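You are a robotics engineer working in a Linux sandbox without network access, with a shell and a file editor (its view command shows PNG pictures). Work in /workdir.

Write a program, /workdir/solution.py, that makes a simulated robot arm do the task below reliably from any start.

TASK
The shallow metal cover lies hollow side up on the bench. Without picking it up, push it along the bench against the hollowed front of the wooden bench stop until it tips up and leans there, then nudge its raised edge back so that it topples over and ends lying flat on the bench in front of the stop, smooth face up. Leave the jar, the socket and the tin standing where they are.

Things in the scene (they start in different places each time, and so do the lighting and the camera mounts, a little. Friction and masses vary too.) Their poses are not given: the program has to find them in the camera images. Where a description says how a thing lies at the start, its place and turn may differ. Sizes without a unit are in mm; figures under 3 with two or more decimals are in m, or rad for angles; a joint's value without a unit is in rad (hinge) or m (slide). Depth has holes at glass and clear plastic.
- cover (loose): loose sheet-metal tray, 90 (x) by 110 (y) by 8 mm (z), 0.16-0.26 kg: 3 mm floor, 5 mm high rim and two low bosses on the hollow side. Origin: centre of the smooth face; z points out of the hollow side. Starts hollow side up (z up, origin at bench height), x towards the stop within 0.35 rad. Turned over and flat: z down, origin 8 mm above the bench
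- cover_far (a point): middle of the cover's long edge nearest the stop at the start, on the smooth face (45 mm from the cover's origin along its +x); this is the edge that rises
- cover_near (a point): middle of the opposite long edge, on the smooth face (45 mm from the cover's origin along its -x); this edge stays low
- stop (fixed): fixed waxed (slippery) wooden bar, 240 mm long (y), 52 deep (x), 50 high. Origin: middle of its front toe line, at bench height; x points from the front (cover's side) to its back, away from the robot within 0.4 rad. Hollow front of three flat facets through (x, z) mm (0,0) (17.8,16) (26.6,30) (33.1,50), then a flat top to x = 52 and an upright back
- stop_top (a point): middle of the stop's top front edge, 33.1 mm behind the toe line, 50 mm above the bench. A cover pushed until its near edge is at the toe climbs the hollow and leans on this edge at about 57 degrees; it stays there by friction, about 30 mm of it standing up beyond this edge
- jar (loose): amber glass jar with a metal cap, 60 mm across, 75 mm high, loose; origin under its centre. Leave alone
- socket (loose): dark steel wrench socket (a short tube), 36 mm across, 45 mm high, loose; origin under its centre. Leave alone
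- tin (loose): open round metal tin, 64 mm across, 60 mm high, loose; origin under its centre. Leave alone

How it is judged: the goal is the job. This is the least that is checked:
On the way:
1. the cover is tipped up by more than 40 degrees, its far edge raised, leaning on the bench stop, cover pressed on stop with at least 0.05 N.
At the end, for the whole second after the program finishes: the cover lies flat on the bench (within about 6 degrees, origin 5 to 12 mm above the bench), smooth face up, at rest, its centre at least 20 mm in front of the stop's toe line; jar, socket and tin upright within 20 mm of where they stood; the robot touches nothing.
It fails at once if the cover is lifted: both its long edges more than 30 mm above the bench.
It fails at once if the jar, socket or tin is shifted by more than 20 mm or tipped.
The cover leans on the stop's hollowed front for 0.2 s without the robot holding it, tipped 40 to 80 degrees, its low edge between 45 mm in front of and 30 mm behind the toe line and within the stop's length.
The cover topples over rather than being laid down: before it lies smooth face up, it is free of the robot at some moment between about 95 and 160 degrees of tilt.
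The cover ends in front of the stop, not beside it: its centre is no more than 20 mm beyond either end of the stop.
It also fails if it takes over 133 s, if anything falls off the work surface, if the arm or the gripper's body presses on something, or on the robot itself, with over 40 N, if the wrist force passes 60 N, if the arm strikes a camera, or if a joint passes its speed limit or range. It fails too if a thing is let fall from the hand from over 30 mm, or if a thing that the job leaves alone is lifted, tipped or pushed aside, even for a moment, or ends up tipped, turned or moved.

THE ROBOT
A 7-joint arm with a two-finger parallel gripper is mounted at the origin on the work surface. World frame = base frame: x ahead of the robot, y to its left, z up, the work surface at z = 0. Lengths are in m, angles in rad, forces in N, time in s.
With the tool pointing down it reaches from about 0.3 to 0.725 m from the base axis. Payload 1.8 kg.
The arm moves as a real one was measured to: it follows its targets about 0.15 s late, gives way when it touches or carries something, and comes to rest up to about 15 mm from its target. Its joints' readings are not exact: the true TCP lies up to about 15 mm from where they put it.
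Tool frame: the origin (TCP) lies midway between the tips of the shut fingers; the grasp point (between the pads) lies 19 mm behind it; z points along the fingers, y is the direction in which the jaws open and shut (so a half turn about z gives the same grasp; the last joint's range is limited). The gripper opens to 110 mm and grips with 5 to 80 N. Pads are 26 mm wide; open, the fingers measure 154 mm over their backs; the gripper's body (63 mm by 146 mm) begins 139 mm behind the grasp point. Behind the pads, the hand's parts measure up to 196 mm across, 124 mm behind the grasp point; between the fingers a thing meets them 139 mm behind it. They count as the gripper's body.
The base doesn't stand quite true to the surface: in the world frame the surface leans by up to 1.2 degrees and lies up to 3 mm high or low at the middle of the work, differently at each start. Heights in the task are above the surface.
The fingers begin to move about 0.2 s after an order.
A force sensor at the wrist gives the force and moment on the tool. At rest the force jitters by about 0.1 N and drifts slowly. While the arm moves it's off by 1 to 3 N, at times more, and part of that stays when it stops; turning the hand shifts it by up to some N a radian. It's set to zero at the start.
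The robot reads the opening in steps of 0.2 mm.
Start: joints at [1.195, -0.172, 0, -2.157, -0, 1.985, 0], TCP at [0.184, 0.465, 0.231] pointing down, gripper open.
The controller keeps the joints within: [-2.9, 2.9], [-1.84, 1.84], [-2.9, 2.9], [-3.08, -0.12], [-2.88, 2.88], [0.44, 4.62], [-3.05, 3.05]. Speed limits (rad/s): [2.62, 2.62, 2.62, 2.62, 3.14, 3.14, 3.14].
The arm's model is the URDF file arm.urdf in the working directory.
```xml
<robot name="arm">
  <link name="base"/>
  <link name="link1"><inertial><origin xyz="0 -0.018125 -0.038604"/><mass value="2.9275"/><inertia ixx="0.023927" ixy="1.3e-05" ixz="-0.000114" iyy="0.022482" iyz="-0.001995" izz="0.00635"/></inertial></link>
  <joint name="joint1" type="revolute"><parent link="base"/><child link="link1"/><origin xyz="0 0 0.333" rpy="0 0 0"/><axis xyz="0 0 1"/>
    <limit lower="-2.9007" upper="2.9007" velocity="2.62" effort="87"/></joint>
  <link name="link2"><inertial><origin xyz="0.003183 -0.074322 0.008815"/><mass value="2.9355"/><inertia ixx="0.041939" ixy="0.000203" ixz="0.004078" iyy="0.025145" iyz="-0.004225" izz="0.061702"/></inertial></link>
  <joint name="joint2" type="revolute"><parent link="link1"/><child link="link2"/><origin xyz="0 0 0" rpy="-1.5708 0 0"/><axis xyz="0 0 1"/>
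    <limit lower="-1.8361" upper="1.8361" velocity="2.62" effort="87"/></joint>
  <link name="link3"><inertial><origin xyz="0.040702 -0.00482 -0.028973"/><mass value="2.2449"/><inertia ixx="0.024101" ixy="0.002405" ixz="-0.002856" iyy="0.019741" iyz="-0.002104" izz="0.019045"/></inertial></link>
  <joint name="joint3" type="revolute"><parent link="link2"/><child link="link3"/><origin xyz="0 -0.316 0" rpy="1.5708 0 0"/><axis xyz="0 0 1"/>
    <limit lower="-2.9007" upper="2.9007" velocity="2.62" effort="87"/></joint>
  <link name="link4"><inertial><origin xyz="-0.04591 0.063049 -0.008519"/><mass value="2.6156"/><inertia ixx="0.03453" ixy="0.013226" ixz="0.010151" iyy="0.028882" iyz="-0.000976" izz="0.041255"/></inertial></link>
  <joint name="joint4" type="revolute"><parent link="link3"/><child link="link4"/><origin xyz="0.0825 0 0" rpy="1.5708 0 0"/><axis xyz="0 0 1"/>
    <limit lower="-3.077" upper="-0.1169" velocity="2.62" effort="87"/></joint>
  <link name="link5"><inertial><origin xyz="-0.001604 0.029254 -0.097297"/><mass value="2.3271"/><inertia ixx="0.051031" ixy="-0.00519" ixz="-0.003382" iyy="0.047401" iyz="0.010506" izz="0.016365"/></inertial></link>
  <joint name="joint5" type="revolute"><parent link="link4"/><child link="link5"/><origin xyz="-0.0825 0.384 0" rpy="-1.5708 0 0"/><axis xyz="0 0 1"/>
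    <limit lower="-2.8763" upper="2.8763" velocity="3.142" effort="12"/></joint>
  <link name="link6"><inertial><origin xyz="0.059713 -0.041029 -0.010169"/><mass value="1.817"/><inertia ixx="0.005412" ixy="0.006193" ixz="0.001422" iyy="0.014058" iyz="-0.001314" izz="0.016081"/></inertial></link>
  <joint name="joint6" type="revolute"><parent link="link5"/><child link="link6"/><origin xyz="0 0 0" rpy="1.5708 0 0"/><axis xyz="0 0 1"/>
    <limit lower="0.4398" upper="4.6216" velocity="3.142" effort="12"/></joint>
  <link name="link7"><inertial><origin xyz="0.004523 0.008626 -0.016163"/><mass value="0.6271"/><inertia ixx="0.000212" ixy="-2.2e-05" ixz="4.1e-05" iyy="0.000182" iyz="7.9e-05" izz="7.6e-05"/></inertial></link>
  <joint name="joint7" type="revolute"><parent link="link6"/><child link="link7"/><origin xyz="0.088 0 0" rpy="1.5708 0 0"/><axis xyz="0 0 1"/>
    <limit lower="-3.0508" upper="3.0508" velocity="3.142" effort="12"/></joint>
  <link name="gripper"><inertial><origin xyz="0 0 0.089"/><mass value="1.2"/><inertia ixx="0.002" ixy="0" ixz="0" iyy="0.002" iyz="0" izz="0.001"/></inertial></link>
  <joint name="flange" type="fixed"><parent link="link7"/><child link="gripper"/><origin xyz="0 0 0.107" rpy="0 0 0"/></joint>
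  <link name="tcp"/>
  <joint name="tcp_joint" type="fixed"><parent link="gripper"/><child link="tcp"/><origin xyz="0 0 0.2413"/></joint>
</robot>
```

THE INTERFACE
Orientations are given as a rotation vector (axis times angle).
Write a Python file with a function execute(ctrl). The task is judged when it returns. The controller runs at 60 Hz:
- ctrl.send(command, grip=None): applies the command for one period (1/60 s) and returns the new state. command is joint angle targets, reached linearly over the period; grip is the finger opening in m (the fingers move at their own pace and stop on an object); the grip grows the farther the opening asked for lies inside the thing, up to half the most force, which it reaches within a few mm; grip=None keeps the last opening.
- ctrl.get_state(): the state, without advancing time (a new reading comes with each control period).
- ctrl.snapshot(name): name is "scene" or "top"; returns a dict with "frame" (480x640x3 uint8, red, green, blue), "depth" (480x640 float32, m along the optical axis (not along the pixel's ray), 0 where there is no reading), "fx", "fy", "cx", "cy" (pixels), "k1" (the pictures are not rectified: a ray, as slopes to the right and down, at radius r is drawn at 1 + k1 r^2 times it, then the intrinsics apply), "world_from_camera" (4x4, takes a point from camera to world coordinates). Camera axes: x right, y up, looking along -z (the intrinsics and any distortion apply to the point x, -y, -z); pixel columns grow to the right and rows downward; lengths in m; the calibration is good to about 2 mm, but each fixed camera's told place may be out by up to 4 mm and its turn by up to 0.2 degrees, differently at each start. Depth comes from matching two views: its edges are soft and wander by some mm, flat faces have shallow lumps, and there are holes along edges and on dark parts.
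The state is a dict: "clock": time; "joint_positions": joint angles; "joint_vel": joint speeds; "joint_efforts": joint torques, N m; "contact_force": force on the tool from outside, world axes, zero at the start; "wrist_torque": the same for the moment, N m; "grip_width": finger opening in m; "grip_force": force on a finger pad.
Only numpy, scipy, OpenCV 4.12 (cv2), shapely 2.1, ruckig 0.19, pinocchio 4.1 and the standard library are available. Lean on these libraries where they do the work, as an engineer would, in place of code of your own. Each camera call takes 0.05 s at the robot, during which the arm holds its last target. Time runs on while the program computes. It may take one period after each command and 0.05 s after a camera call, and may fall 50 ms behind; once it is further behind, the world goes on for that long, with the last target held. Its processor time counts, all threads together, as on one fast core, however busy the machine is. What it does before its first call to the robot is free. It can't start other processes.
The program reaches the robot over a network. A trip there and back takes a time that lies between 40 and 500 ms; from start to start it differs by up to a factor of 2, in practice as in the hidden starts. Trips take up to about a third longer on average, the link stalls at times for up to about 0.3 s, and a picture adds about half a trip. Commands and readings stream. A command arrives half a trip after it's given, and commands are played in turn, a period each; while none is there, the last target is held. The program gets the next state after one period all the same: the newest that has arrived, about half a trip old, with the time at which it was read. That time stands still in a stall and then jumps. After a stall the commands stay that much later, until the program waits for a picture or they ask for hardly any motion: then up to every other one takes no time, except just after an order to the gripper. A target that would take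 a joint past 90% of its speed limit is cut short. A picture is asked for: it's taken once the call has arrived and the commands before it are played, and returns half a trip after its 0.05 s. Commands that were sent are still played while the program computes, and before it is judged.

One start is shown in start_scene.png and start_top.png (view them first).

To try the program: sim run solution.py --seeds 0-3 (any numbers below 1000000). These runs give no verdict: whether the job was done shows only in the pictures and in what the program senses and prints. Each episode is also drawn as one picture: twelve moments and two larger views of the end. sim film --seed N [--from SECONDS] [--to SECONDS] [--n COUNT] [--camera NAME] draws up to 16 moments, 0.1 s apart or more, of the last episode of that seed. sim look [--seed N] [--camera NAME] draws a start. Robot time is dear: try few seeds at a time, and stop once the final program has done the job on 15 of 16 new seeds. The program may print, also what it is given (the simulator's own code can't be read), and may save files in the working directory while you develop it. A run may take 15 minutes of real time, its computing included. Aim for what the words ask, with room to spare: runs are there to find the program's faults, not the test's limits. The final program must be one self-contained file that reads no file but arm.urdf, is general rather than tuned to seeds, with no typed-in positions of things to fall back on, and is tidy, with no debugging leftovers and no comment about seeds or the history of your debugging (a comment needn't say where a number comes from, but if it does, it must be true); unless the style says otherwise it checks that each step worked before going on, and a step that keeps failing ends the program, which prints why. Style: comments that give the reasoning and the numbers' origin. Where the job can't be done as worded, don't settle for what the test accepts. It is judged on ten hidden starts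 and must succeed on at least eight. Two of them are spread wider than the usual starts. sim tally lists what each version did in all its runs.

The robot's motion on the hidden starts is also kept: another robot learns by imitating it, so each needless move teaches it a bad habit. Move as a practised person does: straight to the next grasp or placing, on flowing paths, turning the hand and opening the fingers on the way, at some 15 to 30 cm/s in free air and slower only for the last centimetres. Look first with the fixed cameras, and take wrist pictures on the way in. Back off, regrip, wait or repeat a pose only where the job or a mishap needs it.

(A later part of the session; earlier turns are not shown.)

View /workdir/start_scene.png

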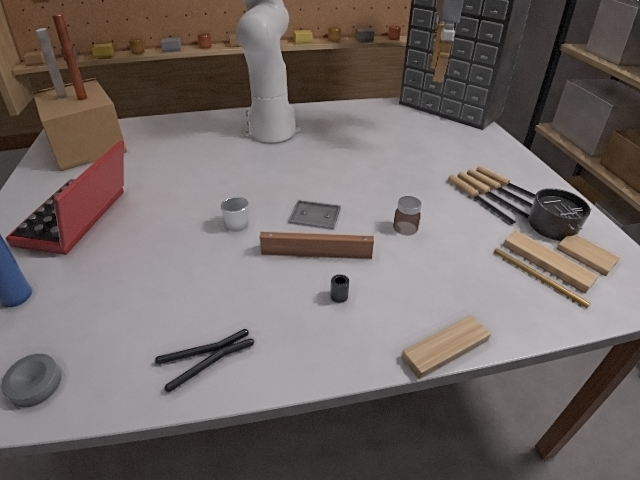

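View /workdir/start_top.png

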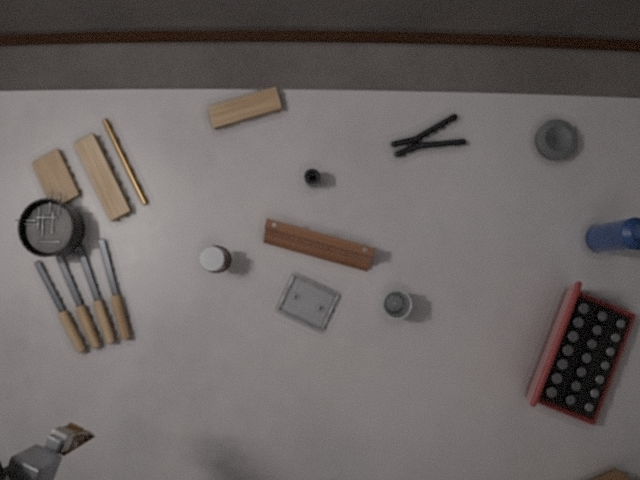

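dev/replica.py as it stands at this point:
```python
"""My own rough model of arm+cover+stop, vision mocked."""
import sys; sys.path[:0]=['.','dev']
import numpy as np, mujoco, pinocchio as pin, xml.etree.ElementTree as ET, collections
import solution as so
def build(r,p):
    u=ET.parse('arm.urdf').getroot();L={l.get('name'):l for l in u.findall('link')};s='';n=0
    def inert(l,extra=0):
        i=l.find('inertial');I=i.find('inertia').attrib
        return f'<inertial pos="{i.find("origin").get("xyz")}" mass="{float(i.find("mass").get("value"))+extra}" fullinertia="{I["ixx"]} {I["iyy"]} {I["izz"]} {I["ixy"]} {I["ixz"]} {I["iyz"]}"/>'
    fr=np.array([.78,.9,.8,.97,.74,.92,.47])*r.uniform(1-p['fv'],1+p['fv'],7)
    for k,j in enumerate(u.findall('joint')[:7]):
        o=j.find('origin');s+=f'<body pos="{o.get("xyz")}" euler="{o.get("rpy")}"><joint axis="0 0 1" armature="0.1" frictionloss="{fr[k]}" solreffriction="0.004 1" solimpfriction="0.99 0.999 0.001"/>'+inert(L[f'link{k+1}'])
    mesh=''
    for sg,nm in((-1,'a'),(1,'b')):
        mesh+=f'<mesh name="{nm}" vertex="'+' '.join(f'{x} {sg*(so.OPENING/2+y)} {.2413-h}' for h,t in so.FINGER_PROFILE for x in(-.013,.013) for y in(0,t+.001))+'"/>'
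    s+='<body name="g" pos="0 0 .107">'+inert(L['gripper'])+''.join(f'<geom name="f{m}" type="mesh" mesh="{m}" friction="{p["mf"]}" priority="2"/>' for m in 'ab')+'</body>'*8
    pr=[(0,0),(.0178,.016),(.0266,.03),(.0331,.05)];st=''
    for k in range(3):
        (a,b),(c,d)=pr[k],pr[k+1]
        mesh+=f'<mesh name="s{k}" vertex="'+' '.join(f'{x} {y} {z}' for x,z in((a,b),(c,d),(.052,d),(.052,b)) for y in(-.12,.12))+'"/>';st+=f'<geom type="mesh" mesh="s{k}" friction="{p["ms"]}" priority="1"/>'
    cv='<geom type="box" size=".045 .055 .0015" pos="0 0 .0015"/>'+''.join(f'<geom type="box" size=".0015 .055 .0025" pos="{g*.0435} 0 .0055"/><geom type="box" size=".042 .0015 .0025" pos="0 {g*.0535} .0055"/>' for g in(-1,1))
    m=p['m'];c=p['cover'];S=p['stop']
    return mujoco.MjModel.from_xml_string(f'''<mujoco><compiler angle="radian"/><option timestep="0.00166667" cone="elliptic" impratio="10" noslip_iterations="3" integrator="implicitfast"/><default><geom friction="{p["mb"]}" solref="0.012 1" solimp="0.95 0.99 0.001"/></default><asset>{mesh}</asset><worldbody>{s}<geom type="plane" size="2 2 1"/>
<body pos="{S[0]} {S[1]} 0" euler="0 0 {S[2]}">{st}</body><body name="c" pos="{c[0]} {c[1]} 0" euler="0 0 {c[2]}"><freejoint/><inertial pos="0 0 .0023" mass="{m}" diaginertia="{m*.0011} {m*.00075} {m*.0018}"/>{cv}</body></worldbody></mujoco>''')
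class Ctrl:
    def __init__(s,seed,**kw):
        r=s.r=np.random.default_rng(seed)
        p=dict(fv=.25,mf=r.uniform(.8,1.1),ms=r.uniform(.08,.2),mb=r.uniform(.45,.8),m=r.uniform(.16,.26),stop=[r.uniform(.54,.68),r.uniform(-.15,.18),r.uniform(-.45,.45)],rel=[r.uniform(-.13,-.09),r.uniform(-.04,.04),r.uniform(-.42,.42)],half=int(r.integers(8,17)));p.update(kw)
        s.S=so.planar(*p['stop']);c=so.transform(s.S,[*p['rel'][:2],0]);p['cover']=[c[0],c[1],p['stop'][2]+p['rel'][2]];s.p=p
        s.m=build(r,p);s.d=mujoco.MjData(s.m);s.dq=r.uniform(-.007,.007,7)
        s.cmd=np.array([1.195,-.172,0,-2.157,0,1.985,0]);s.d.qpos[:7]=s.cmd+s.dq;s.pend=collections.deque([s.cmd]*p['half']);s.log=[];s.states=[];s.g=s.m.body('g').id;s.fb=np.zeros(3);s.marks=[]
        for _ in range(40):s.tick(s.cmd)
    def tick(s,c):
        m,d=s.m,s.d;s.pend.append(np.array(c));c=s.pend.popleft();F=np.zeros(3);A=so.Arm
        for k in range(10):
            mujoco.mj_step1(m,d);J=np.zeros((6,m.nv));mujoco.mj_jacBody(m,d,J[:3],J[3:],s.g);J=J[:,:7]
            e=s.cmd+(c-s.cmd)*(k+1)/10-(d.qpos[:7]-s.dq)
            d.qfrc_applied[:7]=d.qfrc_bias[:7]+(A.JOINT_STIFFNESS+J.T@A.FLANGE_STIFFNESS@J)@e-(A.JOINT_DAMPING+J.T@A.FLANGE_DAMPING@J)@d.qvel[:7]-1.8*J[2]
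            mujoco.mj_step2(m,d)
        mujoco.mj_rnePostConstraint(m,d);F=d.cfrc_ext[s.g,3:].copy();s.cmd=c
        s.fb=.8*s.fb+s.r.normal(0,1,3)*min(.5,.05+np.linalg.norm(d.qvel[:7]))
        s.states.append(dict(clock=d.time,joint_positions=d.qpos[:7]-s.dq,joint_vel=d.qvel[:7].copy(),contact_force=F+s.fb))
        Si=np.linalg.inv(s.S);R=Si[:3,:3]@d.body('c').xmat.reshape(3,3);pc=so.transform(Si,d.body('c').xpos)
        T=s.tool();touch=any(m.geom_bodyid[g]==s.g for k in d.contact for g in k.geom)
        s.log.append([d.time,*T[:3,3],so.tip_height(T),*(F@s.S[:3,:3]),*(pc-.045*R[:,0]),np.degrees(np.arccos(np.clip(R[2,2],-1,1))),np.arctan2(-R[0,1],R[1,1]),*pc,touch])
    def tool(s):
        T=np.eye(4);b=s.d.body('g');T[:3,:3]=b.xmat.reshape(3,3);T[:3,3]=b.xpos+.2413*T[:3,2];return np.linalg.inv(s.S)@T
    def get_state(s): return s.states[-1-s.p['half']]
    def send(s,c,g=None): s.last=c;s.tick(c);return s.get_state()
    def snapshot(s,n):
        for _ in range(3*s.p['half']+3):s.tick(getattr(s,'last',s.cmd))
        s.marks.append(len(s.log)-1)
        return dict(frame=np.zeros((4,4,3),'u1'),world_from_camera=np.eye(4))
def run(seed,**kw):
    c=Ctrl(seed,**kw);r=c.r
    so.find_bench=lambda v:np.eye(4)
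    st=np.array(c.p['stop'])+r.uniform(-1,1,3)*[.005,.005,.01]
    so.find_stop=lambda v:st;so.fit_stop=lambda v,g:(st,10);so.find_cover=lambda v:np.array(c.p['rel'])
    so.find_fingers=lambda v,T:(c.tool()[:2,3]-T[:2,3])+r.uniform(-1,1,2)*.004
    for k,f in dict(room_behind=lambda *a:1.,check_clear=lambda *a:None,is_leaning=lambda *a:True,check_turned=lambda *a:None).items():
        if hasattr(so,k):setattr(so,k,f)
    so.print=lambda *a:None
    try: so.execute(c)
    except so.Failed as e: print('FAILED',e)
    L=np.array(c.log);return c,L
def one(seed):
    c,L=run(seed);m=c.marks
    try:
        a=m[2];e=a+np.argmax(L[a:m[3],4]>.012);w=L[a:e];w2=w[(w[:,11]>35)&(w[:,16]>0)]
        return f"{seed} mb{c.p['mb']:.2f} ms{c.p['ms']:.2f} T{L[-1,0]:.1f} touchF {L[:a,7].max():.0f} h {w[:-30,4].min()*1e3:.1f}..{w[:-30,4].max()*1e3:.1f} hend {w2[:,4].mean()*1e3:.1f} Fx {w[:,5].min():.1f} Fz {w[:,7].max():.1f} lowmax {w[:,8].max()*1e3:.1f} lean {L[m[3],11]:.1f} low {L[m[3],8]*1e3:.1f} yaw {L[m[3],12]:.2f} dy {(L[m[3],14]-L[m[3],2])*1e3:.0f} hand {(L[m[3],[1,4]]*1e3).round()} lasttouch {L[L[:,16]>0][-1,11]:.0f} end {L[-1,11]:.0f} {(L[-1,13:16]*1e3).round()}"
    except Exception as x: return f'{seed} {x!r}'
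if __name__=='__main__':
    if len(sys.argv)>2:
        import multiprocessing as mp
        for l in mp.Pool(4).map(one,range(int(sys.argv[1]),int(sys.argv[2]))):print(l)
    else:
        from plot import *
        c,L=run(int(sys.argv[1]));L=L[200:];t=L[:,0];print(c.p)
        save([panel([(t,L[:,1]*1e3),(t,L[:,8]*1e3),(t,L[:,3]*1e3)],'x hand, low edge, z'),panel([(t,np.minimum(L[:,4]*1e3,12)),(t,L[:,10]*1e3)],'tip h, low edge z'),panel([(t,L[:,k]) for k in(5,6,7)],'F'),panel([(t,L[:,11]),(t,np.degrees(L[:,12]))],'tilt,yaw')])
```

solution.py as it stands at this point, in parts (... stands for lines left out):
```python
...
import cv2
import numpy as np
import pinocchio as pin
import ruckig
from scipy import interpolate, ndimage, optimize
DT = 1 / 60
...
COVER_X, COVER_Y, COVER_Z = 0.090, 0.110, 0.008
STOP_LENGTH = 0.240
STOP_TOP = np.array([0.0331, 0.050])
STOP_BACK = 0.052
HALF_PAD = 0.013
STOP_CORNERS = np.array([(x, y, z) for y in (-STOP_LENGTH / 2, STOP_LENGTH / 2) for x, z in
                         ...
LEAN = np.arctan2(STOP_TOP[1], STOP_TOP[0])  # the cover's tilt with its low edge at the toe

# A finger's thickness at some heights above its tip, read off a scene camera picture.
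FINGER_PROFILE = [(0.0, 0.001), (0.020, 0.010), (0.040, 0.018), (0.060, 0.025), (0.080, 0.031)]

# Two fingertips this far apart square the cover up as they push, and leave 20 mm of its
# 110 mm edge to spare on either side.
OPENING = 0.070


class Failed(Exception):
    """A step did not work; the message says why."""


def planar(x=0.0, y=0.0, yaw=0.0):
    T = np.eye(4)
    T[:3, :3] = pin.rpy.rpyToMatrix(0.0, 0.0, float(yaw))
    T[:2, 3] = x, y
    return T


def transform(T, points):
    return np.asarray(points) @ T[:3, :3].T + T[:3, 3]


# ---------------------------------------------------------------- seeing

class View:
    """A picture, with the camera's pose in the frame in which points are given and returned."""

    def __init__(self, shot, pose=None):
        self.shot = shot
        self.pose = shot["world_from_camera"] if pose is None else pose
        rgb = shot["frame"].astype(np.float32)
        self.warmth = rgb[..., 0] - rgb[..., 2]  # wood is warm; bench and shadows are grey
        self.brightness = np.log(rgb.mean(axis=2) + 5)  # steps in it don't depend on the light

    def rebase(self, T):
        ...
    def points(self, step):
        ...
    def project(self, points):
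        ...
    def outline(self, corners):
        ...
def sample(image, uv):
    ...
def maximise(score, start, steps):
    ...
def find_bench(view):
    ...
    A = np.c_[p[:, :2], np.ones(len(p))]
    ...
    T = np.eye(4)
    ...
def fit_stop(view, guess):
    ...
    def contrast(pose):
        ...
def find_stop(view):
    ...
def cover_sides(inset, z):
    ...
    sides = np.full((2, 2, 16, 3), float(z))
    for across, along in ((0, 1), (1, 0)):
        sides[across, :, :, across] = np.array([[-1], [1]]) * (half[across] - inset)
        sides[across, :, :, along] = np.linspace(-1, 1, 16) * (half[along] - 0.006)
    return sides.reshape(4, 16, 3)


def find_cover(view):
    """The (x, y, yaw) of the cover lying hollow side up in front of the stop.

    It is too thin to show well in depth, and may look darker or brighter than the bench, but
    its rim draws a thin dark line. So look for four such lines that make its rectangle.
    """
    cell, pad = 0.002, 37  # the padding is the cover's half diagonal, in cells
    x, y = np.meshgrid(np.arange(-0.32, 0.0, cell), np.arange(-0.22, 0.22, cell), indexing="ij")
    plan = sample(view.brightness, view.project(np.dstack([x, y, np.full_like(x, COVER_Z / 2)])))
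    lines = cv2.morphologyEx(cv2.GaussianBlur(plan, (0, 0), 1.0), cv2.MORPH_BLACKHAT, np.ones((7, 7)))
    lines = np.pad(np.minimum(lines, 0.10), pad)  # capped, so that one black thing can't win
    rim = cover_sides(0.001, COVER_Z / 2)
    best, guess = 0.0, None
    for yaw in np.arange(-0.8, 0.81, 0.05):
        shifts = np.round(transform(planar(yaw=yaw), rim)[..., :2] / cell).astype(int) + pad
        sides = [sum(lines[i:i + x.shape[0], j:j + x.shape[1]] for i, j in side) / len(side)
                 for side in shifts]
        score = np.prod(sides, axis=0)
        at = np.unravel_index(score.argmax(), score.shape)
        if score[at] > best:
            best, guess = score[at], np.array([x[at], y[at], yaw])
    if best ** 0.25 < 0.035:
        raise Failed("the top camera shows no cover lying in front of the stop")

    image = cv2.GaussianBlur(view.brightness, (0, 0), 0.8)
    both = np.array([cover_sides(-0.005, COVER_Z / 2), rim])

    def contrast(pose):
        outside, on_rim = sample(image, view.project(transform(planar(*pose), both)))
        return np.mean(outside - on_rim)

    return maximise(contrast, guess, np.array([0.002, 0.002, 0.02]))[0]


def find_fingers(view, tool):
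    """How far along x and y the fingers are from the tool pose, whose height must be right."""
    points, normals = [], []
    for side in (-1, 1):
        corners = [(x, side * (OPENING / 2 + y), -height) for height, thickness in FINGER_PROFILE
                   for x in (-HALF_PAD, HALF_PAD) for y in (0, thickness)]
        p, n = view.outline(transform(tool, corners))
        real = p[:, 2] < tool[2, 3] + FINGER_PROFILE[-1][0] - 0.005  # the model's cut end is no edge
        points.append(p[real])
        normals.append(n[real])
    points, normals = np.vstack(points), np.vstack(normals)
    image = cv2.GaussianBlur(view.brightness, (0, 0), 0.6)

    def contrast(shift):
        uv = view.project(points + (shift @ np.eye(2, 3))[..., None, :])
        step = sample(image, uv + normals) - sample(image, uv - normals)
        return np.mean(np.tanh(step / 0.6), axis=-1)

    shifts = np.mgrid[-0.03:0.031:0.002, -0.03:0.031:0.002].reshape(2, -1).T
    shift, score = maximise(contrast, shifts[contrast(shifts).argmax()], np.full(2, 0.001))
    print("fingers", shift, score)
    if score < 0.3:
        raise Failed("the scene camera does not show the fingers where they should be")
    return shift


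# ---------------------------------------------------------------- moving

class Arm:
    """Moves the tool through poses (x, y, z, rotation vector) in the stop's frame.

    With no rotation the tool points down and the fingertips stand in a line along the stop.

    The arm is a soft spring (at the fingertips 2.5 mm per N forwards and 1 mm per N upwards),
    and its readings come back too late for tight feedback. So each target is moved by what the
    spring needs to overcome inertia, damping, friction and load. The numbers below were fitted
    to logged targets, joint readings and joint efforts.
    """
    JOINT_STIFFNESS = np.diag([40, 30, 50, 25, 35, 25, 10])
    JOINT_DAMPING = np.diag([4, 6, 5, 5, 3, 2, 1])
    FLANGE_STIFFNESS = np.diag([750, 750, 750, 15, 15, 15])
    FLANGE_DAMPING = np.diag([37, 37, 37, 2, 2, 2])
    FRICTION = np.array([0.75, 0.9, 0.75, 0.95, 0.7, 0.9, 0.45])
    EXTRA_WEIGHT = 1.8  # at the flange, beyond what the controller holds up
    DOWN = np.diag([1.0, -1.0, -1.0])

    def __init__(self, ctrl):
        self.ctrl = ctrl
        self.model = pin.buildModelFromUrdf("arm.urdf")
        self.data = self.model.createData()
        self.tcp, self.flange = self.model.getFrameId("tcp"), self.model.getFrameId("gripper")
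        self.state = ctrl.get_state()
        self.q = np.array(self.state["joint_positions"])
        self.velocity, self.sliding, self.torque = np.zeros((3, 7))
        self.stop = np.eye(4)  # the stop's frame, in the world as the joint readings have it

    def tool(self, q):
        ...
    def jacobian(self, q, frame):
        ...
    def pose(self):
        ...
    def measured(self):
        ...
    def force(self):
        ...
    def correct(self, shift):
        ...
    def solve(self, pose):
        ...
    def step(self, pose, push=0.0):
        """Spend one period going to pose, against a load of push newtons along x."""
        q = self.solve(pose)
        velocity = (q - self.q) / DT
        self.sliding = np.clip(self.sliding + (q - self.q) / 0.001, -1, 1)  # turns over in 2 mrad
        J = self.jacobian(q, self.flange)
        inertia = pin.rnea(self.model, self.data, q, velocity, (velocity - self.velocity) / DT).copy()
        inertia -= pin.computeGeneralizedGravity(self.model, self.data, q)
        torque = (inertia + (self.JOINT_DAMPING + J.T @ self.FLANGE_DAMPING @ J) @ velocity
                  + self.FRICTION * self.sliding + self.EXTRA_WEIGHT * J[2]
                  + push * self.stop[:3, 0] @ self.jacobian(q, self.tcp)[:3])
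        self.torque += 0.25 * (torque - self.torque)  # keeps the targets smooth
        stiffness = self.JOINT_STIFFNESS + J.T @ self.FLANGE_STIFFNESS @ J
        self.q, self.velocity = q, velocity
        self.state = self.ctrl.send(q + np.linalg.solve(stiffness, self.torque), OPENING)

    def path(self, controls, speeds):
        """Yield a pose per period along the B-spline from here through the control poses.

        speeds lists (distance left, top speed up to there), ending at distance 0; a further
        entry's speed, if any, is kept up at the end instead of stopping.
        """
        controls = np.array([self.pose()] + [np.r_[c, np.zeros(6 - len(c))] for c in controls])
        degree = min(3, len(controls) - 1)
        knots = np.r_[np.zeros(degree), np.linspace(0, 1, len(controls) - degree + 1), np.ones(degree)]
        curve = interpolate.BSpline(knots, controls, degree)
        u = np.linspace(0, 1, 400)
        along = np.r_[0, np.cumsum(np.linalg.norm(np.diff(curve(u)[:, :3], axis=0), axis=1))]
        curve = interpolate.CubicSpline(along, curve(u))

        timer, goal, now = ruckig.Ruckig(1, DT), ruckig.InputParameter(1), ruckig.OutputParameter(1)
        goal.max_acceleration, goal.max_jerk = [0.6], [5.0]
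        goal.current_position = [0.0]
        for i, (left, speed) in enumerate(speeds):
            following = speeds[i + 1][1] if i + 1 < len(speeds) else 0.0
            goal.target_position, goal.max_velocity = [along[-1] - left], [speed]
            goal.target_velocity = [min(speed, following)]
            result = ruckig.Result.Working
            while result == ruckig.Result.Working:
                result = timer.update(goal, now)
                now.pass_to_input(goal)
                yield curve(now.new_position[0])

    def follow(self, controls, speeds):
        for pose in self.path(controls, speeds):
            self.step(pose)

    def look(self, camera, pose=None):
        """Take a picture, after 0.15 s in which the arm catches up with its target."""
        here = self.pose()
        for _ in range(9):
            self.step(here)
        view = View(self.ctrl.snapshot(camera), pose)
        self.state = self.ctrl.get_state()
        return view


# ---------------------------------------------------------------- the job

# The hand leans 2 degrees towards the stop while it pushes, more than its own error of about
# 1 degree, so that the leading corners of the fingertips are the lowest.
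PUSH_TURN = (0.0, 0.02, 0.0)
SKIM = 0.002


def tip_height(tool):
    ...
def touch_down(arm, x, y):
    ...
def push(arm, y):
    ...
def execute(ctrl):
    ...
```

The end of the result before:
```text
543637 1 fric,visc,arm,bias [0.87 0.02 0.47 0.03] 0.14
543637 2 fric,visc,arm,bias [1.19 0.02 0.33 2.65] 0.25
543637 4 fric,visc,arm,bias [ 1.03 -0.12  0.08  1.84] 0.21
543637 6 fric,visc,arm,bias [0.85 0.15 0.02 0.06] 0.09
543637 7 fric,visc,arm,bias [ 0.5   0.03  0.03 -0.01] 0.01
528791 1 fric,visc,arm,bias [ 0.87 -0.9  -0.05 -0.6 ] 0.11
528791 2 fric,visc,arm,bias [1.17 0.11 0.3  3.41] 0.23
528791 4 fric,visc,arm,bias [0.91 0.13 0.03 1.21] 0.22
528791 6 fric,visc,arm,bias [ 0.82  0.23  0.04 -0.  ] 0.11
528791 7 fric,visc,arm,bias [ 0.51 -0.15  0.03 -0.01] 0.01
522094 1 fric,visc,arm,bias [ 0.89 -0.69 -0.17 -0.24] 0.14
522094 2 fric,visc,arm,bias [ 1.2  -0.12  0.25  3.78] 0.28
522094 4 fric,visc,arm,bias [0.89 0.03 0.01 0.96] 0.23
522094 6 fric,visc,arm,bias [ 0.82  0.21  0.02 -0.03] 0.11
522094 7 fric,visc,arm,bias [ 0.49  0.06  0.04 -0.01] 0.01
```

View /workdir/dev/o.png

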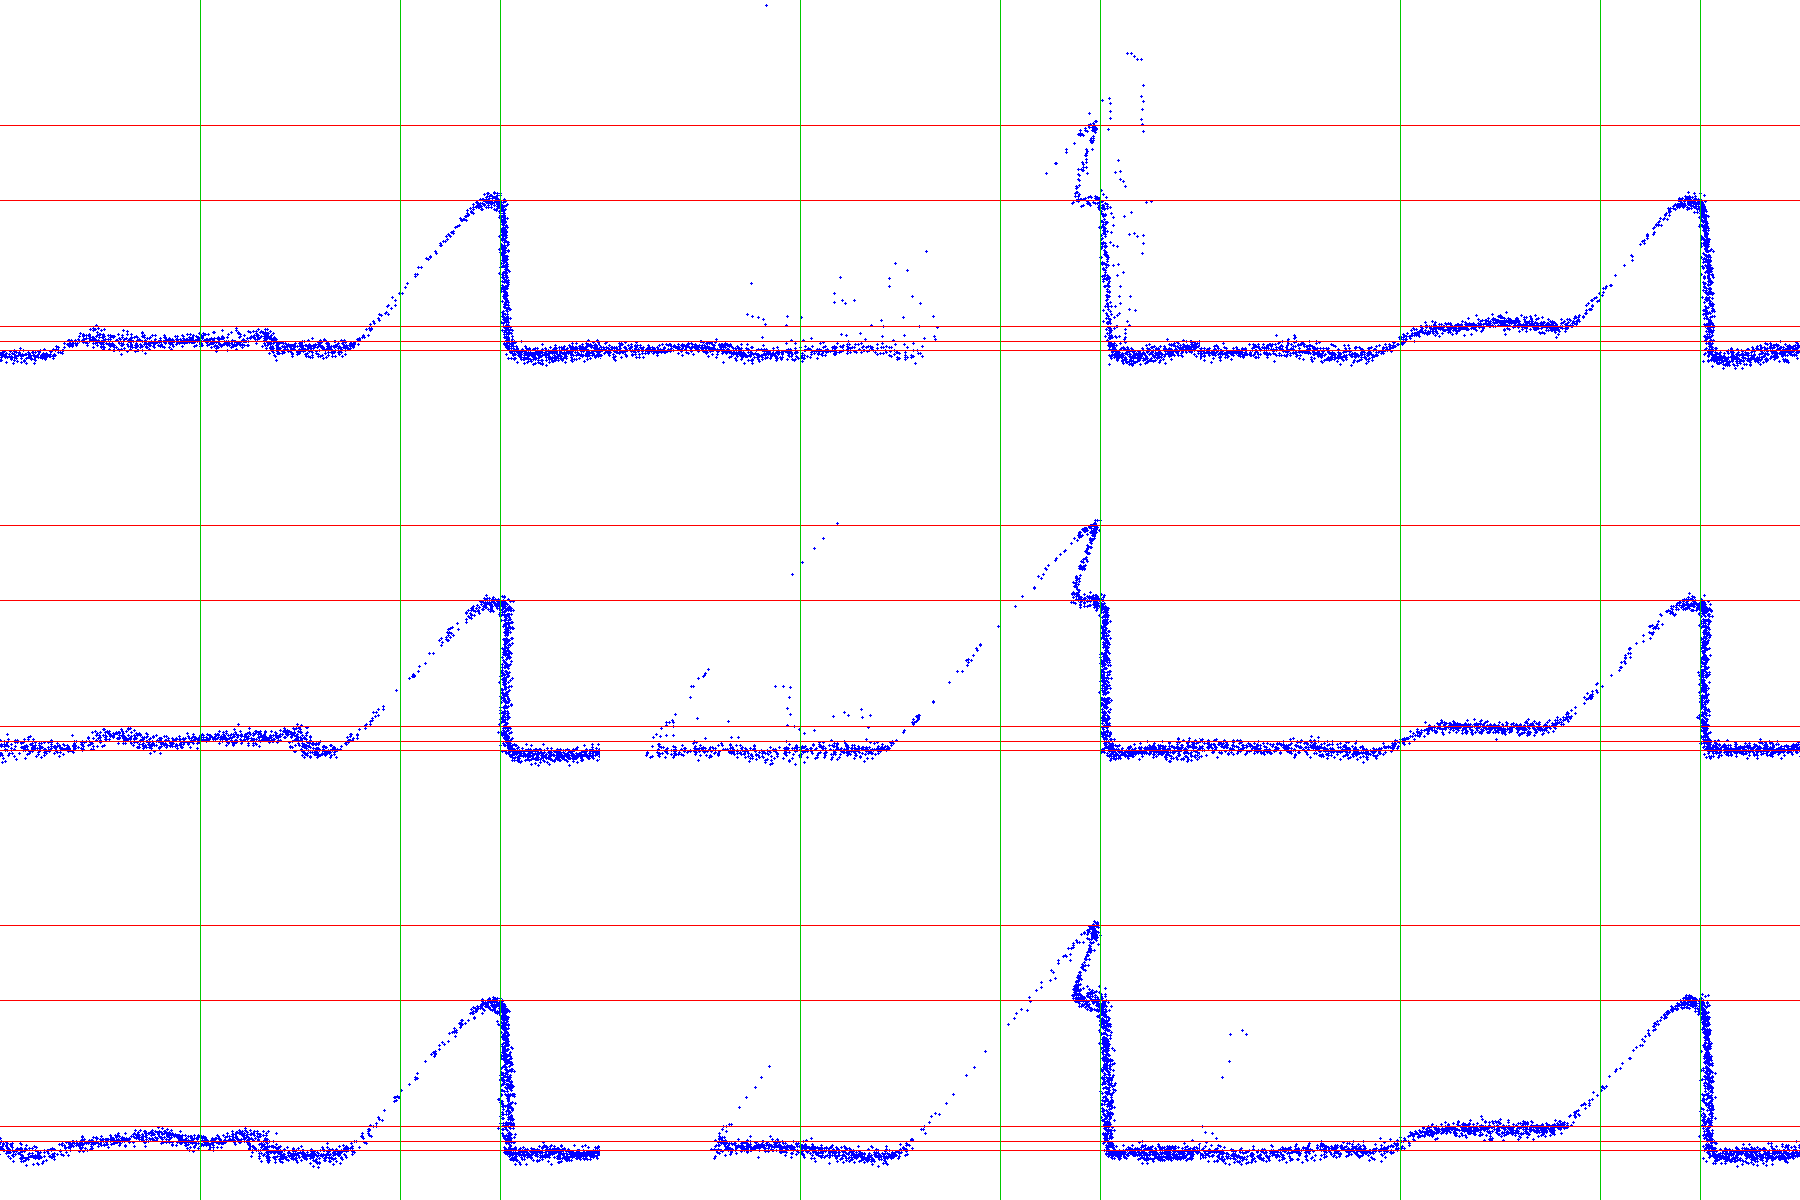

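```bash
cd /workdir; python3 - <<'E'
s=open('solution.py').read()

s=s.replace('''        self.brightness = np.log(rgb.mean(axis=2) + 5)  # steps in it don't depend on the light
''','''        # Logarithms, so that the step at an edge doesn't depend on how strong the light is.
        self.brightness = np.log(rgb.mean(axis=2) + 5)
        self.blue = np.log(rgb[..., 2] + 5)  # the orange fingers are dark in it even when well lit
''')
s=s.replace('''def find_cover(view):
    """The (x, y, yaw) of the cover lying hollow side up in front of the stop.
''','''def find_cover(view):
    """The (x, y, yaw) of the cover lying hollow side up in front of the stop, or None.
''')
s=s.replace('''    if best ** 0.25 < 0.035:
        raise Failed("the top camera shows no cover lying in front of the stop")
''','''    if best ** 0.25 < 0.035:  # from above, the rim measured 5 to 9 % darker than its surroundings
        return None
''')
s=s.replace('''    """How far along x and y the fingers are from the tool pose, whose height must be right."""
''','''    """How far along x and y the fingers really are from the given tool frame.

    Its height must be right: with that known, the fingers' outline fixes the other two.
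    """
''')
s=s.replace("image = cv2.GaussianBlur(view.brightness, (0, 0), 0.6)","image = cv2.GaussianBlur(view.blue, (0, 0), 0.6)")
s=s.replace("        return np.mean(np.tanh(step / 0.6), axis=-1)\n","        return np.mean(np.tanh(step / 0.6), axis=-1)  # 1 if the whole outline is a strong edge\n")
s=s.replace('''    print("fingers", shift, score)
''','')
s=s.replace('''    return shift


# ---------------------------------------------------------------- moving''','''    return shift


def check_clear(view, x_from, x_to, y):
    """Fail if something tall other than the stop stands where the fingers will pass."""
    p = view.points(2)
    half_width = OPENING / 2 + FINGER_PROFILE[-2][1]
    in_lane = (p[:, 0] > x_from) & (p[:, 0] < x_to) & (abs(p[:, 1] - y) < half_width)
    on_stop = (p[:, 0] > 0) & (p[:, 0] < STOP_BACK + 0.02)  # its edges are soft in depth
    if np.sum(in_lane & ~on_stop & (p[:, 2] > 0.03)) > 10:  # more than a few stray readings
        raise Failed("something that must be left alone stands in the fingers' way")


def is_leaning(view, y):
    """Whether the cover's edge stands high enough above the stop, at y, to be nudged."""
    p = view.points(1)
    p = p[(p[:, 0] > 0.02) & (p[:, 0] < 0.055) & (p[:, 2] < 0.09)]
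    # The highest reading in each of ten strips; the median ignores those that catch a finger.
    tops = [p[abs(p[:, 1] - y - dy) < 0.0025, 2].max(initial=0) for dy in np.linspace(-0.0225, 0.0225, 10)]
    return np.median(tops) > NUDGE_HEIGHT + 0.006


def face_height(view, y):
    """The height of what lies in front of the stop at y, outside the strip that the stop hides."""
    p = view.points(1)
    p = p[(p[:, 0] > -0.085) & (p[:, 0] < -0.045) & (abs(p[:, 1] - y) < 0.035) & (p[:, 2] < 0.03), 2]
    return np.median(p) if len(p) > 50 else np.nan


# ---------------------------------------------------------------- moving''')

s=s.replace('''OPENING = 0.070
''','''OPENING = 0.070

# The near edge's upper corner, which the fingers push, sinks from 8 to 4.4 mm as the cover
# tips up. Tips that rub on the bench make the arm stick and slip. This height lies between.
SKIM = 0.0015

# The hand leans a degree towards the stop, so the leading corners of the tips are the lowest.
PUSH_TURN = (0.0, 0.02, 0.0)

# The nudge starts 10 mm above the stop, and 15 mm below the leaning cover's raised edge.
NUDGE_HEIGHT = 0.060

# How much lower the tips are than the readings say, per metre reached further out. Measured
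# from the readings at which they met the bench at the two ends of a push.
SAG = 0.013

ATTEMPTS = 3
''')

s=s.replace('''    FRICTION = np.array([0.75, 0.9, 0.75, 0.95, 0.7, 0.9, 0.45])
    EXTRA_WEIGHT = 1.8  # at the flange, beyond what the controller holds up
''','''    FRICTION = np.array([0.8, 1.15, 0.8, 0.9, 0.7, 0.85, 0.47])
    MOTOR_INERTIA = np.array([0.2, 0.3, 0.2, 0.05, 0.03, 0.03, 0.03])
    WEIGHT_NOT_HELD = np.array([0, 0.047, 0, 0.03, 0, 0.02, 0])  # as a share of the gravity torque
''')
s=s.replace("self.velocity, self.sliding, self.torque = np.zeros((3, 7))","self.velocity, self.acceleration, self.sliding, self.steady = np.zeros((4, 7))")
a=s.index('        velocity = (q - self.q) / DT');b=s.index('    def path(self')
s=s[:a]+'''        velocity = (q - self.q) / DT
        self.acceleration += 0.6 * ((velocity - self.velocity) / DT - self.acceleration)
        self.sliding = np.clip(self.sliding + (q - self.q) / 0.001, -1, 1)  # turns over in 2 mrad
        self.q, self.velocity = q, velocity

        gravity = pin.computeGeneralizedGravity(self.model, self.data, q).copy()
        steady = (self.FRICTION * self.sliding + self.WEIGHT_NOT_HELD * gravity
                  + push * self.stop[:3, 0] @ self.jacobian(q, self.tcp)[:3])
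        self.steady += 0.25 * (steady - self.steady)  # so that the targets don't jump
        inertia = (pin.rnea(self.model, self.data, q, velocity, self.acceleration) - gravity
                   + self.MOTOR_INERTIA * self.acceleration)
        J = self.jacobian(q, self.flange)
        damping = (self.JOINT_DAMPING + J.T @ self.FLANGE_DAMPING @ J) @ velocity
        stiffness = self.JOINT_STIFFNESS + J.T @ self.FLANGE_STIFFNESS @ J
        target = q + np.linalg.solve(stiffness, self.steady + inertia + damping)
        self.state = self.ctrl.send(target, OPENING)

'''+s[b:]
s=s.replace('''        speeds lists (distance left, top speed up to there), ending at distance 0; a further
        entry's speed, if any, is kept up at the end instead of stopping.
''','''        A control pose may leave out its rotation. speeds lists the stretches of the path as
        (distance left at the stretch's end, top speed); the last one ends at rest.
''')
s=s.replace("along the B-spline from here through the control poses","along the B-spline that runs from here by the control poses")
s=s.replace('''    def follow(self, controls, speeds):
        for pose in self.path(controls, speeds):
            self.step(pose)
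''','''    def follow(self, controls, speeds, push=0.0):
        for pose in self.path(controls, speeds):
            self.step(pose, push)
''')
s=s.replace("def look(self, camera, pose=None):\n        \"\"\"Take a picture, after","def look(self, camera_pose):\n        \"\"\"Take a scene picture, after").replace('View(self.ctrl.snapshot(camera), pose)','View(self.ctrl.snapshot("scene"), camera_pose)')

a=s.index('# The hand leans 2 degrees')
s=s[:a]+'''def survey(ctrl):
    """Return both views in the stop's frame, that frame in the world, and the cover's pose.

    Each view is tied to the bench and the stop as it sees them itself. What is then measured
    in it is free of the error in that camera's told place.
    """
    top, scene = View(ctrl.snapshot("top")), View(ctrl.snapshot("scene"))
    top_bench, scene_bench = find_bench(top), find_bench(scene)
    top.rebase(top_bench)
    scene.rebase(scene_bench)
    guess = find_stop(top)
    in_top, in_scene = planar(*guess), planar(*fit_stop(scene, guess)[0])
    top.rebase(in_top)
    scene.rebase(in_scene)
    stop = top_bench @ in_top
    stop[2, 3] = (stop[2, 3] + (scene_bench @ in_scene)[2, 3]) / 2  # each is some mm out in height
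    for view in (top, scene):
        cover = find_cover(view)
        if cover is not None:
            return top, scene, stop, cover
    raise Failed("neither camera shows the cover lying in front of the stop")


def tip_height(tool):
    """The height of the lowest corner of the fingertips."""
    corners = [(x, y, 0) for x in (-HALF_PAD, HALF_PAD) for y in (-OPENING / 2, OPENING / 2)]
    return transform(tool, corners)[:, 2].min()


def touch_down(arm, x, y):
    """Swing over to (x, y), come down until the tips meet the bench, and learn its height."""
    # The bench may come 15 mm early by the readings and some more by the cameras. News of the
    # touch takes about 0.65 s to act on, which at 18 mm/s presses on it with some 15 N.
    slow_from, deepest, creep = 0.020, -0.035, 0.018
    over = np.array([x, y, 0.17, *PUSH_TURN])
    controls = [(arm.pose() + over) / 2, over] + [(x, y, z, *PUSH_TURN) for z in (0.08, 0.03, deepest)]
    lifts = []
    for pose in arm.path(controls, [(slow_from - deepest, 0.28), (0.0, creep)]):
        arm.step(pose)
        height = tip_height(arm.measured())
        if height < 0.06:
            lifts.append(arm.force()[2])
            if min(lifts[-3:]) > max(np.median(lifts), 0) + 3.5:  # motion alone gives up to 3 N
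                break
    else:
        raise Failed("the fingertips did not meet the bench")
    arm.correct([0, 0, -height - 0.0001 * lifts[-1]])  # pressed, the reading sinks 0.1 mm per N
    arm.follow([(x, y, SKIM, *PUSH_TURN)], [(0.0, 0.06)])


def push_load(x):
    """The force to expect with the tool at x, as logged in pushes and rounded up.

    The far edge meets the toe at x = -103 mm, the creases at -85 and -74 mm, and the top at
    -59 mm. Left to find this force by lagging behind, the arm would also dip and bear down on
    the cover, and that locks the far edge in a crease.
    """
    return np.interp(x, [-0.112, -0.100, -0.088, -0.076, -0.062, -0.036], [1.5, 3.0, 4.0, 7.0, 6.0, 1.5])


def stroke(arm, y):
    """Push on to the toe in one stroke. Return whether the far edge came over the stop's top."""
    def over_the_top():
        return arm.measured()[0, 3] > -0.045

    # Aim 3 mm past where the low edge meets the toe: the toe stops it, and the arm gives way.
    end = -HALF_PAD - COVER_Z * np.sin(LEAN) + 0.003
    x, _, z = arm.pose()[:3]
    controls = [(x + 0.01, y, z, *PUSH_TURN), (x + 0.03, y, SKIM, *PUSH_TURN), (end, y, SKIM, *PUSH_TURN)]
    unloaded, trim = arm.force()[2], 0.0
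    # The pace is brisk over the creases, which catch a slow edge more readily.
    for pose in arm.path(controls, [(0.025, 0.09), (0.0, 0.04)]):
        if pose[0] < -0.09:
            # Until the climb, trim the height slowly, and rise 1 mm per N if the tips rub.
            rubbing = max(0.0, arm.force()[2] - unloaded - 1.5)
            trim += 0.8 * DT * (SKIM - tip_height(arm.measured()) + 0.001 * rubbing)
        pose[2] += np.clip(trim, -0.002, 0.003)
        # The load starts only when the fingers have crossed the gap to the cover.
        in_contact = 1.0 if x > -0.11 else np.clip((pose[0] - x - 0.02) / 0.02, 0, 1)
        arm.step(pose, in_contact * push_load(pose[0]))
        if arm.force()[0] < -20:
            return over_the_top()
    for _ in range(45):  # usually the readings have told by now; allow them one more trip
        if over_the_top():
            break
        arm.step(pose, push_load(end))
    return over_the_top()


def push_up(arm, y):
    """Push the cover up the hollow until its low edge is at the toe."""
    for lift in (0.003, 0.005):
        if stroke(arm, y):
            return
        # A caught edge comes free when the fingers take the weight off the near edge.
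        print("The cover has caught on the stop; easing its near edge and pushing on.")
        x = arm.measured()[0, 3]
        arm.follow([(x, y, SKIM + lift, *PUSH_TURN)], [(0.0, 0.10)], push_load(x))
    if not stroke(arm, y):
        arm.follow([(arm.measured()[0, 3] - 0.02, y, 0.01)], [(0.0, 0.10)])
        raise Failed("the cover keeps catching on the stop's front")


def nudge_start(stop, y):
    """The pose behind the raised edge from which the nudge starts."""
    # The leaning cover reaches to x = 50 mm; leave 12 mm between it and the fingers.
    x = COVER_X * np.cos(LEAN) + 0.012 + HALF_PAD
    # Pointing down, the tool reaches only 0.725 m. Further out, slant it so the wrist stays in,
    # and allow for the lower rear corner and the overhang that this gives the fingers.
    slant = np.clip(3.0 * (np.hypot(*transform(stop, [x, y, 0])[:2]) - 0.69), 0.0, 0.35)
    return np.array([x + 0.015 * slant, y, NUDGE_HEIGHT + HALF_PAD * slant, 0.0, -slant, 0.0])


def pass_over(arm, behind):
    """Back off the low edge and swing over the 80 mm high cover to the pose behind it."""
    y, turn = behind[1], behind[3:]
    arm.follow([(-0.040, y, 0.003), (-0.035, y, 0.06), (0.0, y, 0.12, *(turn / 2)),
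                (behind[0], y, 0.125, *turn), behind], [(0.015, 0.18), (0.0, 0.08)])


def nudge(arm, behind):
    """Draw the raised edge back over its balance point, and lift away."""
    # The edge rises 15 mm on its arc. The fingers rise with it, or their friction would drag
    # it down and drive the low edge out. It tips at about 97 degrees, with the tool at
    # x = 0, and then falls away faster than the fingers follow.
    _, y, z = behind[:3]
    turn = behind[3:]
    arm.follow([(behind[0] - 0.014, y, z, *turn), (0.04, y, z + 0.016, *turn), (0.0, y, 0.077, *turn),
                (-0.025, y, 0.077, *turn), (-0.025, y, 0.125, *turn)], [(0.05, 0.07), (0.0, 0.16)])


def turn_cover_over(ctrl):
    arm = Arm(ctrl)
    top, scene, stop, cover = survey(ctrl)

    # Land in line with the near edge's middle, 25 mm behind it: more than readings and camera err.
    edge = transform(planar(*cover), [(-COVER_X / 2, side * COVER_Y / 2, 0) for side in (-1, 1)])
    x, y = edge[:, 0].min() - HALF_PAD - 0.025, edge[:, 1].mean()
    behind = nudge_start(stop, y)
    check_clear(top, x - HALF_PAD, behind[0] + HALF_PAD, y)
    arm.stop = stop @ pin.SE3(pin.exp3(np.array([0, -SAG, 0])), np.array([0, 0, -SAG * x])).homogeneous

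    # A cover that slips back stays in this lane, so every attempt can start from the same spot.
    for _ in range(ATTEMPTS):
        touch_down(arm, x, y)
        view = arm.look(scene.pose)
        arm.correct([*find_fingers(view, arm.measured()), 0])
        push_up(arm, y)
        pass_over(arm, behind)
        if not is_leaning(arm.look(scene.pose), y):
            print("The cover is not leaning on the stop.")
            arm.follow([behind + [0, 0, 0.07, 0, 0, 0]], [(0.0, 0.2)])
            continue
        nudge(arm, behind)
        view = arm.look(scene.pose)
        height = face_height(view, y)  # 8 mm with the smooth face up, 3 mm with the hollow up
        if 0.0055 < height < 0.012:
            return
        if not (is_leaning(view, y) or 0.0015 < height < 0.0045):
            # Another round would turn it back if it is over after all.
            raise Failed("the cover fell, but the camera does not show it flat and smooth face up")
        print("The cover did not topple over.")
    raise Failed(f"the cover is not turned over after {ATTEMPTS} attempts")


def execute(ctrl):
    try:
        turn_cover_over(ctrl)
        print("The cover lies smooth face up in front of the stop.")
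    except Failed as why:
        print(f"Stopped: {why}.")
'''
open('solution.py','w').write(s)

r=open('dev/replica.py').read()
r=r.replace('[.78,.9,.8,.97,.74,.92,.47]','[.87,1.19,.8,.93,.74,.88,.5]').replace('armature="0.1"','armature="{[.2,.3,.2,.08,.03,.03,.03][k]}"').replace('d.qfrc_bias[:7]+','d.qfrc_bias[:7]*(1-A.WEIGHT_NOT_HELD)+').replace('-1.8*J[2]','').replace('check_turned=lambda *a:None','face_height=lambda *a:.008').replace("fv=.25","fv=.1").replace(' noslip_iterations="3"','').replace('stop=[r.uniform(.54,.68),r.uniform(-.15,.18)','stop=[r.uniform(.5,.71),r.uniform(-.22,.22)').replace('mb=r.uniform(.45,.8)','mb=r.uniform(.6,.85)').replace('ms=r.uniform(.08,.2)','ms=r.uniform(.15,.33)').replace('so.SAG','so.SAG').replace("so.print=lambda *a:None","so.print=lambda *a:('lies' in a[0] or print(seed,*a)); so.SAG=0")
open('dev/replica.py','w').write(r)
E
python3 dev/replica.py 0 24; cat > dev/t2.py <<'E'
import sys; sys.path[:0]=['.','dev']
import pickle,glob; from solution import *
import solution as so
np.set_printoptions(precision=1,suppress=True,linewidth=160)
sc=[];_m=so.maximise
def m(*a): r=_m(*a);sc.append(r[1]);return r
so.maximise=m
for f in (['data/r%s.pk'%k for k in sys.argv[1:]] or sorted(glob.glob('data/r*.pk'))):
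    d=pickle.load(open(f,'rb'))
    if len(d['V'])<3: print(f,'short'); continue
    V=[View(s,p) for n,s,p,T in d['V']];T=d['V'][0][3];y=d['L'][-1,2]
    sh=find_fingers(V[0],T);T=T.copy();T[:2,3]+=sh
    p=transform(np.linalg.inv(T),V[0].points(1));p=p[(p[:,2]<-.05)&(p[:,2]>-.10)&(abs(abs(p[:,1])-.049)<.007)&(abs(p[:,0])<.03)]
    print(f,'shift',sh*1e3,round(sc[-1],2),'depth-x resid %.1f'%(np.median(p[:,0])*1e3-13),[bool(is_leaning(v,y)) for v in V],np.array([face_height(v,y) for v in V])*1e3)
E
python3 dev/t2.py
```

```text
7 The cover has caught on the stop; easing its near edge and pushing on.
7 The cover has caught on the stop; easing its near edge and pushing on.
7 Stopped: the cover keeps catching on the stop's front.
10 The cover has caught on the stop; easing its near edge and pushing on.
17 The cover has caught on the stop; easing its near edge and pushing on.
4 The cover has caught on the stop; easing its near edge and pushing on.
2 The cover has caught on the stop; easing its near edge and pushing on.
14 The cover has caught on the stop; easing its near edge and pushing on.
14 The cover has caught on the stop; easing its near edge and pushing on.
23 The cover has caught on the stop; easing its near edge and pushing on.
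0 mb0.61 ms0.20 T14.8 touchF 13 h 1.9..4.8 hend 3.5 Fx -10.8 Fz 12.4 lowmax 0.3 lean 33.5 low -42.0 yaw -0.00 dy 7 hand [81. 60.] lasttouch 57 end 33 [ -5. -11.  25.]
1 mb0.64 ms0.32 T16.9 touchF 30 h 2.7..10.2 hend 9.9 Fx -18.8 Fz 18.2 lowmax -21.8 lean 33.7 low -41.8 yaw 0.00 dy -7 hand [77. 61.] lasttouch 42 end 34 [-4. 14. 25.]
2 mb0.80 ms0.20 T15.9 touchF 36 h 2.1..10.1 hend 8.7 Fx -20.2 Fz 17.6 lowmax -23.4 lean 33.7 low -41.8 yaw -0.00 dy -3 hand [73. 61.] lasttouch 42 end 34 [ -4. -29.  25.]
3 mb0.80 ms0.19 T15.9 touchF 35 h 2.2..12.0 hend nan Fx -18.7 Fz 17.1 lowmax -53.5 lean 23.2 low -54.3 yaw -0.00 dy -7 hand [72. 63.] lasttouch 24 end 23 [-13.  25.  18.]
4 mb0.84 ms0.24 T17.1 touchF 36 h 2.4..8.5 hend nan Fx -21.7 Fz 24.6 lowmax -97.5 lean 0.0 low -98.1 yaw 0.17 dy 7 hand [72. 61.] lasttouch 0 end 0 [-54.  35.  -0.]
5 mb0.73 ms0.30 T15.3 touchF 21 h 2.7..10.9 hend nan Fx -17.2 Fz 23.5 lowmax -139.6 lean 0.0 low -139.6 yaw 0.33 dy 7 hand [74. 63.] lasttouch 0 end 0 [-97. -41.  -0.]
6 mb0.69 ms0.21 T16.1 touchF 13 h 1.4..4.9 hend 4.1 Fx -17.8 Fz 17.4 lowmax 0.0 lean 33.7 low -41.8 yaw 0.00 dy -8 hand [82. 60.] lasttouch 56 end 34 [-4. 21. 25.]
7 IndexError('list index out of range')
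8 mb0.68 ms0.33 T17.1 touchF 26 h 1.2..4.5 hend 3.7 Fx -13.8 Fz 11.2 lowmax -0.6 lean 34.5 low -39.4 yaw -0.00 dy -2 hand [81. 59.] lasttouch 56 end 34 [ -4. -28.  25.]
9 mb0.75 ms0.20 T15.9 touchF 16 h 1.9..5.9 hend 5.1 Fx -18.2 Fz 20.4 lowmax -8.0 lean 33.8 low -41.7 yaw 0.00 dy -0 hand [78. 61.] lasttouch 51 end 34 [ -4. -37.  25.]
10 mb0.81 ms0.19 T16.9 touchF 17 h 2.4..9.0 hend nan Fx -27.4 Fz 25.3 lowmax -77.3 lean 0.0 low -90.4 yaw -0.00 dy 9 hand [73. 60.] lasttouch 0 end 0 [-45. -16.  -0.]
11 mb0.75 ms0.24 T15.7 touchF 19 h 2.2..5.0 hend 4.2 Fx -17.2 Fz 15.1 lowmax 0.1 lean 34.7 low -38.5 yaw 0.00 dy 2 hand [77. 60.] lasttouch 57 end 34 [-4. 38. 25.]
12 mb0.65 ms0.32 T17.4 touchF 21 h 2.5..9.7 hend 9.0 Fx -11.3 Fz 12.4 lowmax -20.0 lean 33.7 low -41.9 yaw 0.00 dy 9 hand [73. 62.] lasttouch 44 end 34 [-5. 30. 25.]
13 mb0.80 ms0.30 T16.2 touchF 23 h 2.5..10.0 hend nan Fx -18.9 Fz 22.0 lowmax -80.4 lean 4.1 low -82.7 yaw -0.00 dy 1 hand [74. 61.] lasttouch 4 end 4 [-38.  20.   3.]
14 mb0.78 ms0.21 T19.4 touchF 16 h 2.4..10.4 hend 9.5 Fx -22.7 Fz 24.9 lowmax -26.9 lean 33.7 low -41.8 yaw -0.00 dy -2 hand [78. 62.] lasttouch 40 end 34 [-4. -3. 25.]
15 mb0.69 ms0.30 T15.7 touchF 15 h 2.3..5.7 hend 4.2 Fx -14.6 Fz 15.0 lowmax 0.3 lean 34.9 low -38.2 yaw 0.00 dy 8 hand [77. 60.] lasttouch 56 end 34 [ -4. -14.  25.]
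16 mb0.62 ms0.23 T15.5 touchF 14 h 2.2..4.9 hend 3.9 Fx -16.6 Fz 16.4 lowmax 0.2 lean 33.6 low -41.9 yaw -0.00 dy 5 hand [77. 61.] lasttouch 56 end 33 [ -5. -44.  25.]
17 mb0.74 ms0.18 T17.4 touchF 25 h 2.6..9.9 hend nan Fx -19.3 Fz 24.5 lowmax -94.3 lean 0.0 low -94.3 yaw -0.03 dy -3 hand [75. 62.] lasttouch 0 end 0 [-49.  29.  -0.]
18 mb0.67 ms0.28 T16.8 touchF 16 h 2.0..5.0 hend 3.9 Fx -16.2 Fz 15.4 lowmax -0.8 lean 33.7 low -41.6 yaw 0.00 dy -6 hand [77. 60.] lasttouch 56 end 34 [-5.  4. 25.]
19 mb0.67 ms0.32 T14.7 touchF 33 h 1.9..5.4 hend 3.5 Fx -16.2 Fz 15.0 lowmax 0.2 lean 34.8 low -38.2 yaw -0.00 dy 6 hand [79. 58.] lasttouch 56 end 34 [ -4. -26.  25.]
20 mb0.63 ms0.23 T15.9 touchF 19 h 2.1..8.6 hend 8.2 Fx -12.7 Fz 11.7 lowmax -20.4 lean 33.6 low -41.9 yaw 0.00 dy 1 hand [71. 62.] lasttouch 43 end 33 [-5. 15. 25.]
21 mb0.78 ms0.26 T16.8 touchF 17 h 2.2..9.5 hend 11.4 Fx -19.8 Fz 21.4 lowmax -34.1 lean 33.7 low -41.8 yaw -0.00 dy -1 hand [80. 62.] lasttouch 39 end 34 [-4. 30. 25.]
22 mb0.62 ms0.19 T14.2 touchF 33 h 1.4..4.0 hend 3.0 Fx -13.9 Fz 13.0 lowmax 0.1 lean 33.6 low -42.0 yaw -0.00 dy 2 hand [80. 58.] lasttouch 56 end 33 [ -5. -39.  25.]
23 mb0.63 ms0.27 T16.7 touchF 14 h 2.2..7.9 hend 6.7 Fx -20.6 Fz 20.7 lowmax -16.3 lean 33.6 low -42.0 yaw -0.00 dy -3 hand [73. 60.] lasttouch 44 end 33 [-5. 11. 25.]
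data/r522094.pk shift [-8.9  3.9] 0.76 depth-x resid 1.9 [False, True, False] [ 0.9 -1.7  7. ]
data/r528791.pk shift [-2.5 -2.6] 0.82 depth-x resid -1.8 [False, True, False] [2.7 0.1 7.4]
data/r543637.pk shift [-6.8 13.8] 0.79 depth-x resid -1.0 [False, True, False] [ 2.3 -0.   7.9]
/workdir/dev/replica.py:70: RuntimeWarning: Mean of empty slice.
  return f"{seed} mb{c.p['mb']:.2f} ms{c.p['ms']:.2f} T{L[-1,0]:.1f} touchF {L[:a,7].max():.0f} h {w[:-30,4].min()*1e3:.1f}..{w[:-30,4].max()*1e3:.1f} hend {w2[:,4].mean()*1e3:.1f} Fx {w[:,5].min():.1f} Fz {w[:,7].max():.1f} lowmax {w[:,8].max()*1e3:.1f} lean {L[m[3],11]:.1f} low {L[m[3],8]*1e3:.1f} yaw {L[m[3],12]:.2f} dy {(L[m[3],14]-L[m[3],2])*1e3:.0f} hand {(L[m[3],[1,4]]*1e3).round()} lasttouch {L[L[:,16]>0][-1,11]:.0f} end {L[-1,11]:.0f} {(L[-1,13:16]*1e3).round()}"
numpy/_core/_methods.py:144: RuntimeWarning: invalid value encountered in scalar divide
  ret = ret.dtype.type(ret / rcount)
/workdir/dev/replica.py:70: RuntimeWarning: Mean of empty slice.
  return f"{seed} mb{c.p['mb']:.2f} ms{c.p['ms']:.2f} T{L[-1,0]:.1f} touchF {L[:a,7].max():.0f} h {w[:-30,4].min()*1e3:.1f}..{w[:-30,4].max()*1e3:.1f} hend {w2[:,4].mean()*1e3:.1f} Fx {w[:,5].min():.1f} Fz {w[:,7].max():.1f} lowmax {w[:,8].max()*1e3:.1f} lean {L[m[3],11]:.1f} low {L[m[3],8]*1e3:.1f} yaw {L[m[3],12]:.2f} dy {(L[m[3],14]-L[m[3],2])*1e3:.0f} hand {(L[m[3],[1,4]]*1e3).round()} lasttouch {L[L[:,16]>0][-1,11]:.0f} end {L[-1,11]:.0f} {(L[-1,13:16]*1e3).round()}"
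numpy/_core/_methods.py:144: RuntimeWarning: invalid value encountered in scalar divide
  ret = ret.dtype.type(ret / rcount)
/workdir/dev/replica.py:70: RuntimeWarning: Mean of empty slice.
  return f"{seed} mb{c.p['mb']:.2f} ms{c.p['ms']:.2f} T{L[-1,0]:.1f} touchF {L[:a,7].max():.0f} h {w[:-30,4].min()*1e3:.1f}..{w[:-30,4].max()*1e3:.1f} hend {w2[:,4].mean()*1e3:.1f} Fx {w[:,5].min():.1f} Fz {w[:,7].max():.1f} lowmax {w[:,8].max()*1e3:.1f} lean {L[m[3],11]:.1f} low {L[m[3],8]*1e3:.1f} yaw {L[m[3],12]:.2f} dy {(L[m[3],14]-L[m[3],2])*1e3:.0f} hand {(L[m[3],[1,4]]*1e3).round()} lasttouch {L[L[:,16]>0][-1,11]:.0f} end {L[-1,11]:.0f} {(L[-1,13:16]*1e3).round()}"
numpy/_core/_methods.py:144: RuntimeWarning: invalid value encountered in scalar divide
  ret = ret.dtype.type(ret / rcount)
/workdir/dev/replica.py:70: RuntimeWarning: Mean of empty slice.
  return f"{seed} mb{c.p['mb']:.2f} ms{c.p['ms']:.2f} T{L[-1,0]:.1f} touchF {L[:a,7].max():.0f} h {w[:-30,4].min()*1e3:.1f}..{w[:-30,4].max()*1e3:.1f} hend {w2[:,4].mean()*1e3:.1f} Fx {w[:,5].min():.1f} Fz {w[:,7].max():.1f} lowmax {w[:,8].max()*1e3:.1f} lean {L[m[3],11]:.1f} low {L[m[3],8]*1e3:.1f} yaw {L[m[3],12]:.2f} dy {(L[m[3],14]-L[m[3],2])*1e3:.0f} hand {(L[m[3],[1,4]]*1e3).round()} lasttouch {L[L[:,16]>0][-1,11]:.0f} end {L[-1,11]:.0f} {(L[-1,13:16]*1e3).round()}"
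numpy/_core/_methods.py:144: RuntimeWarning: invalid value encountered in scalar divide
  ret = ret.dtype.type(ret / rcount)
```

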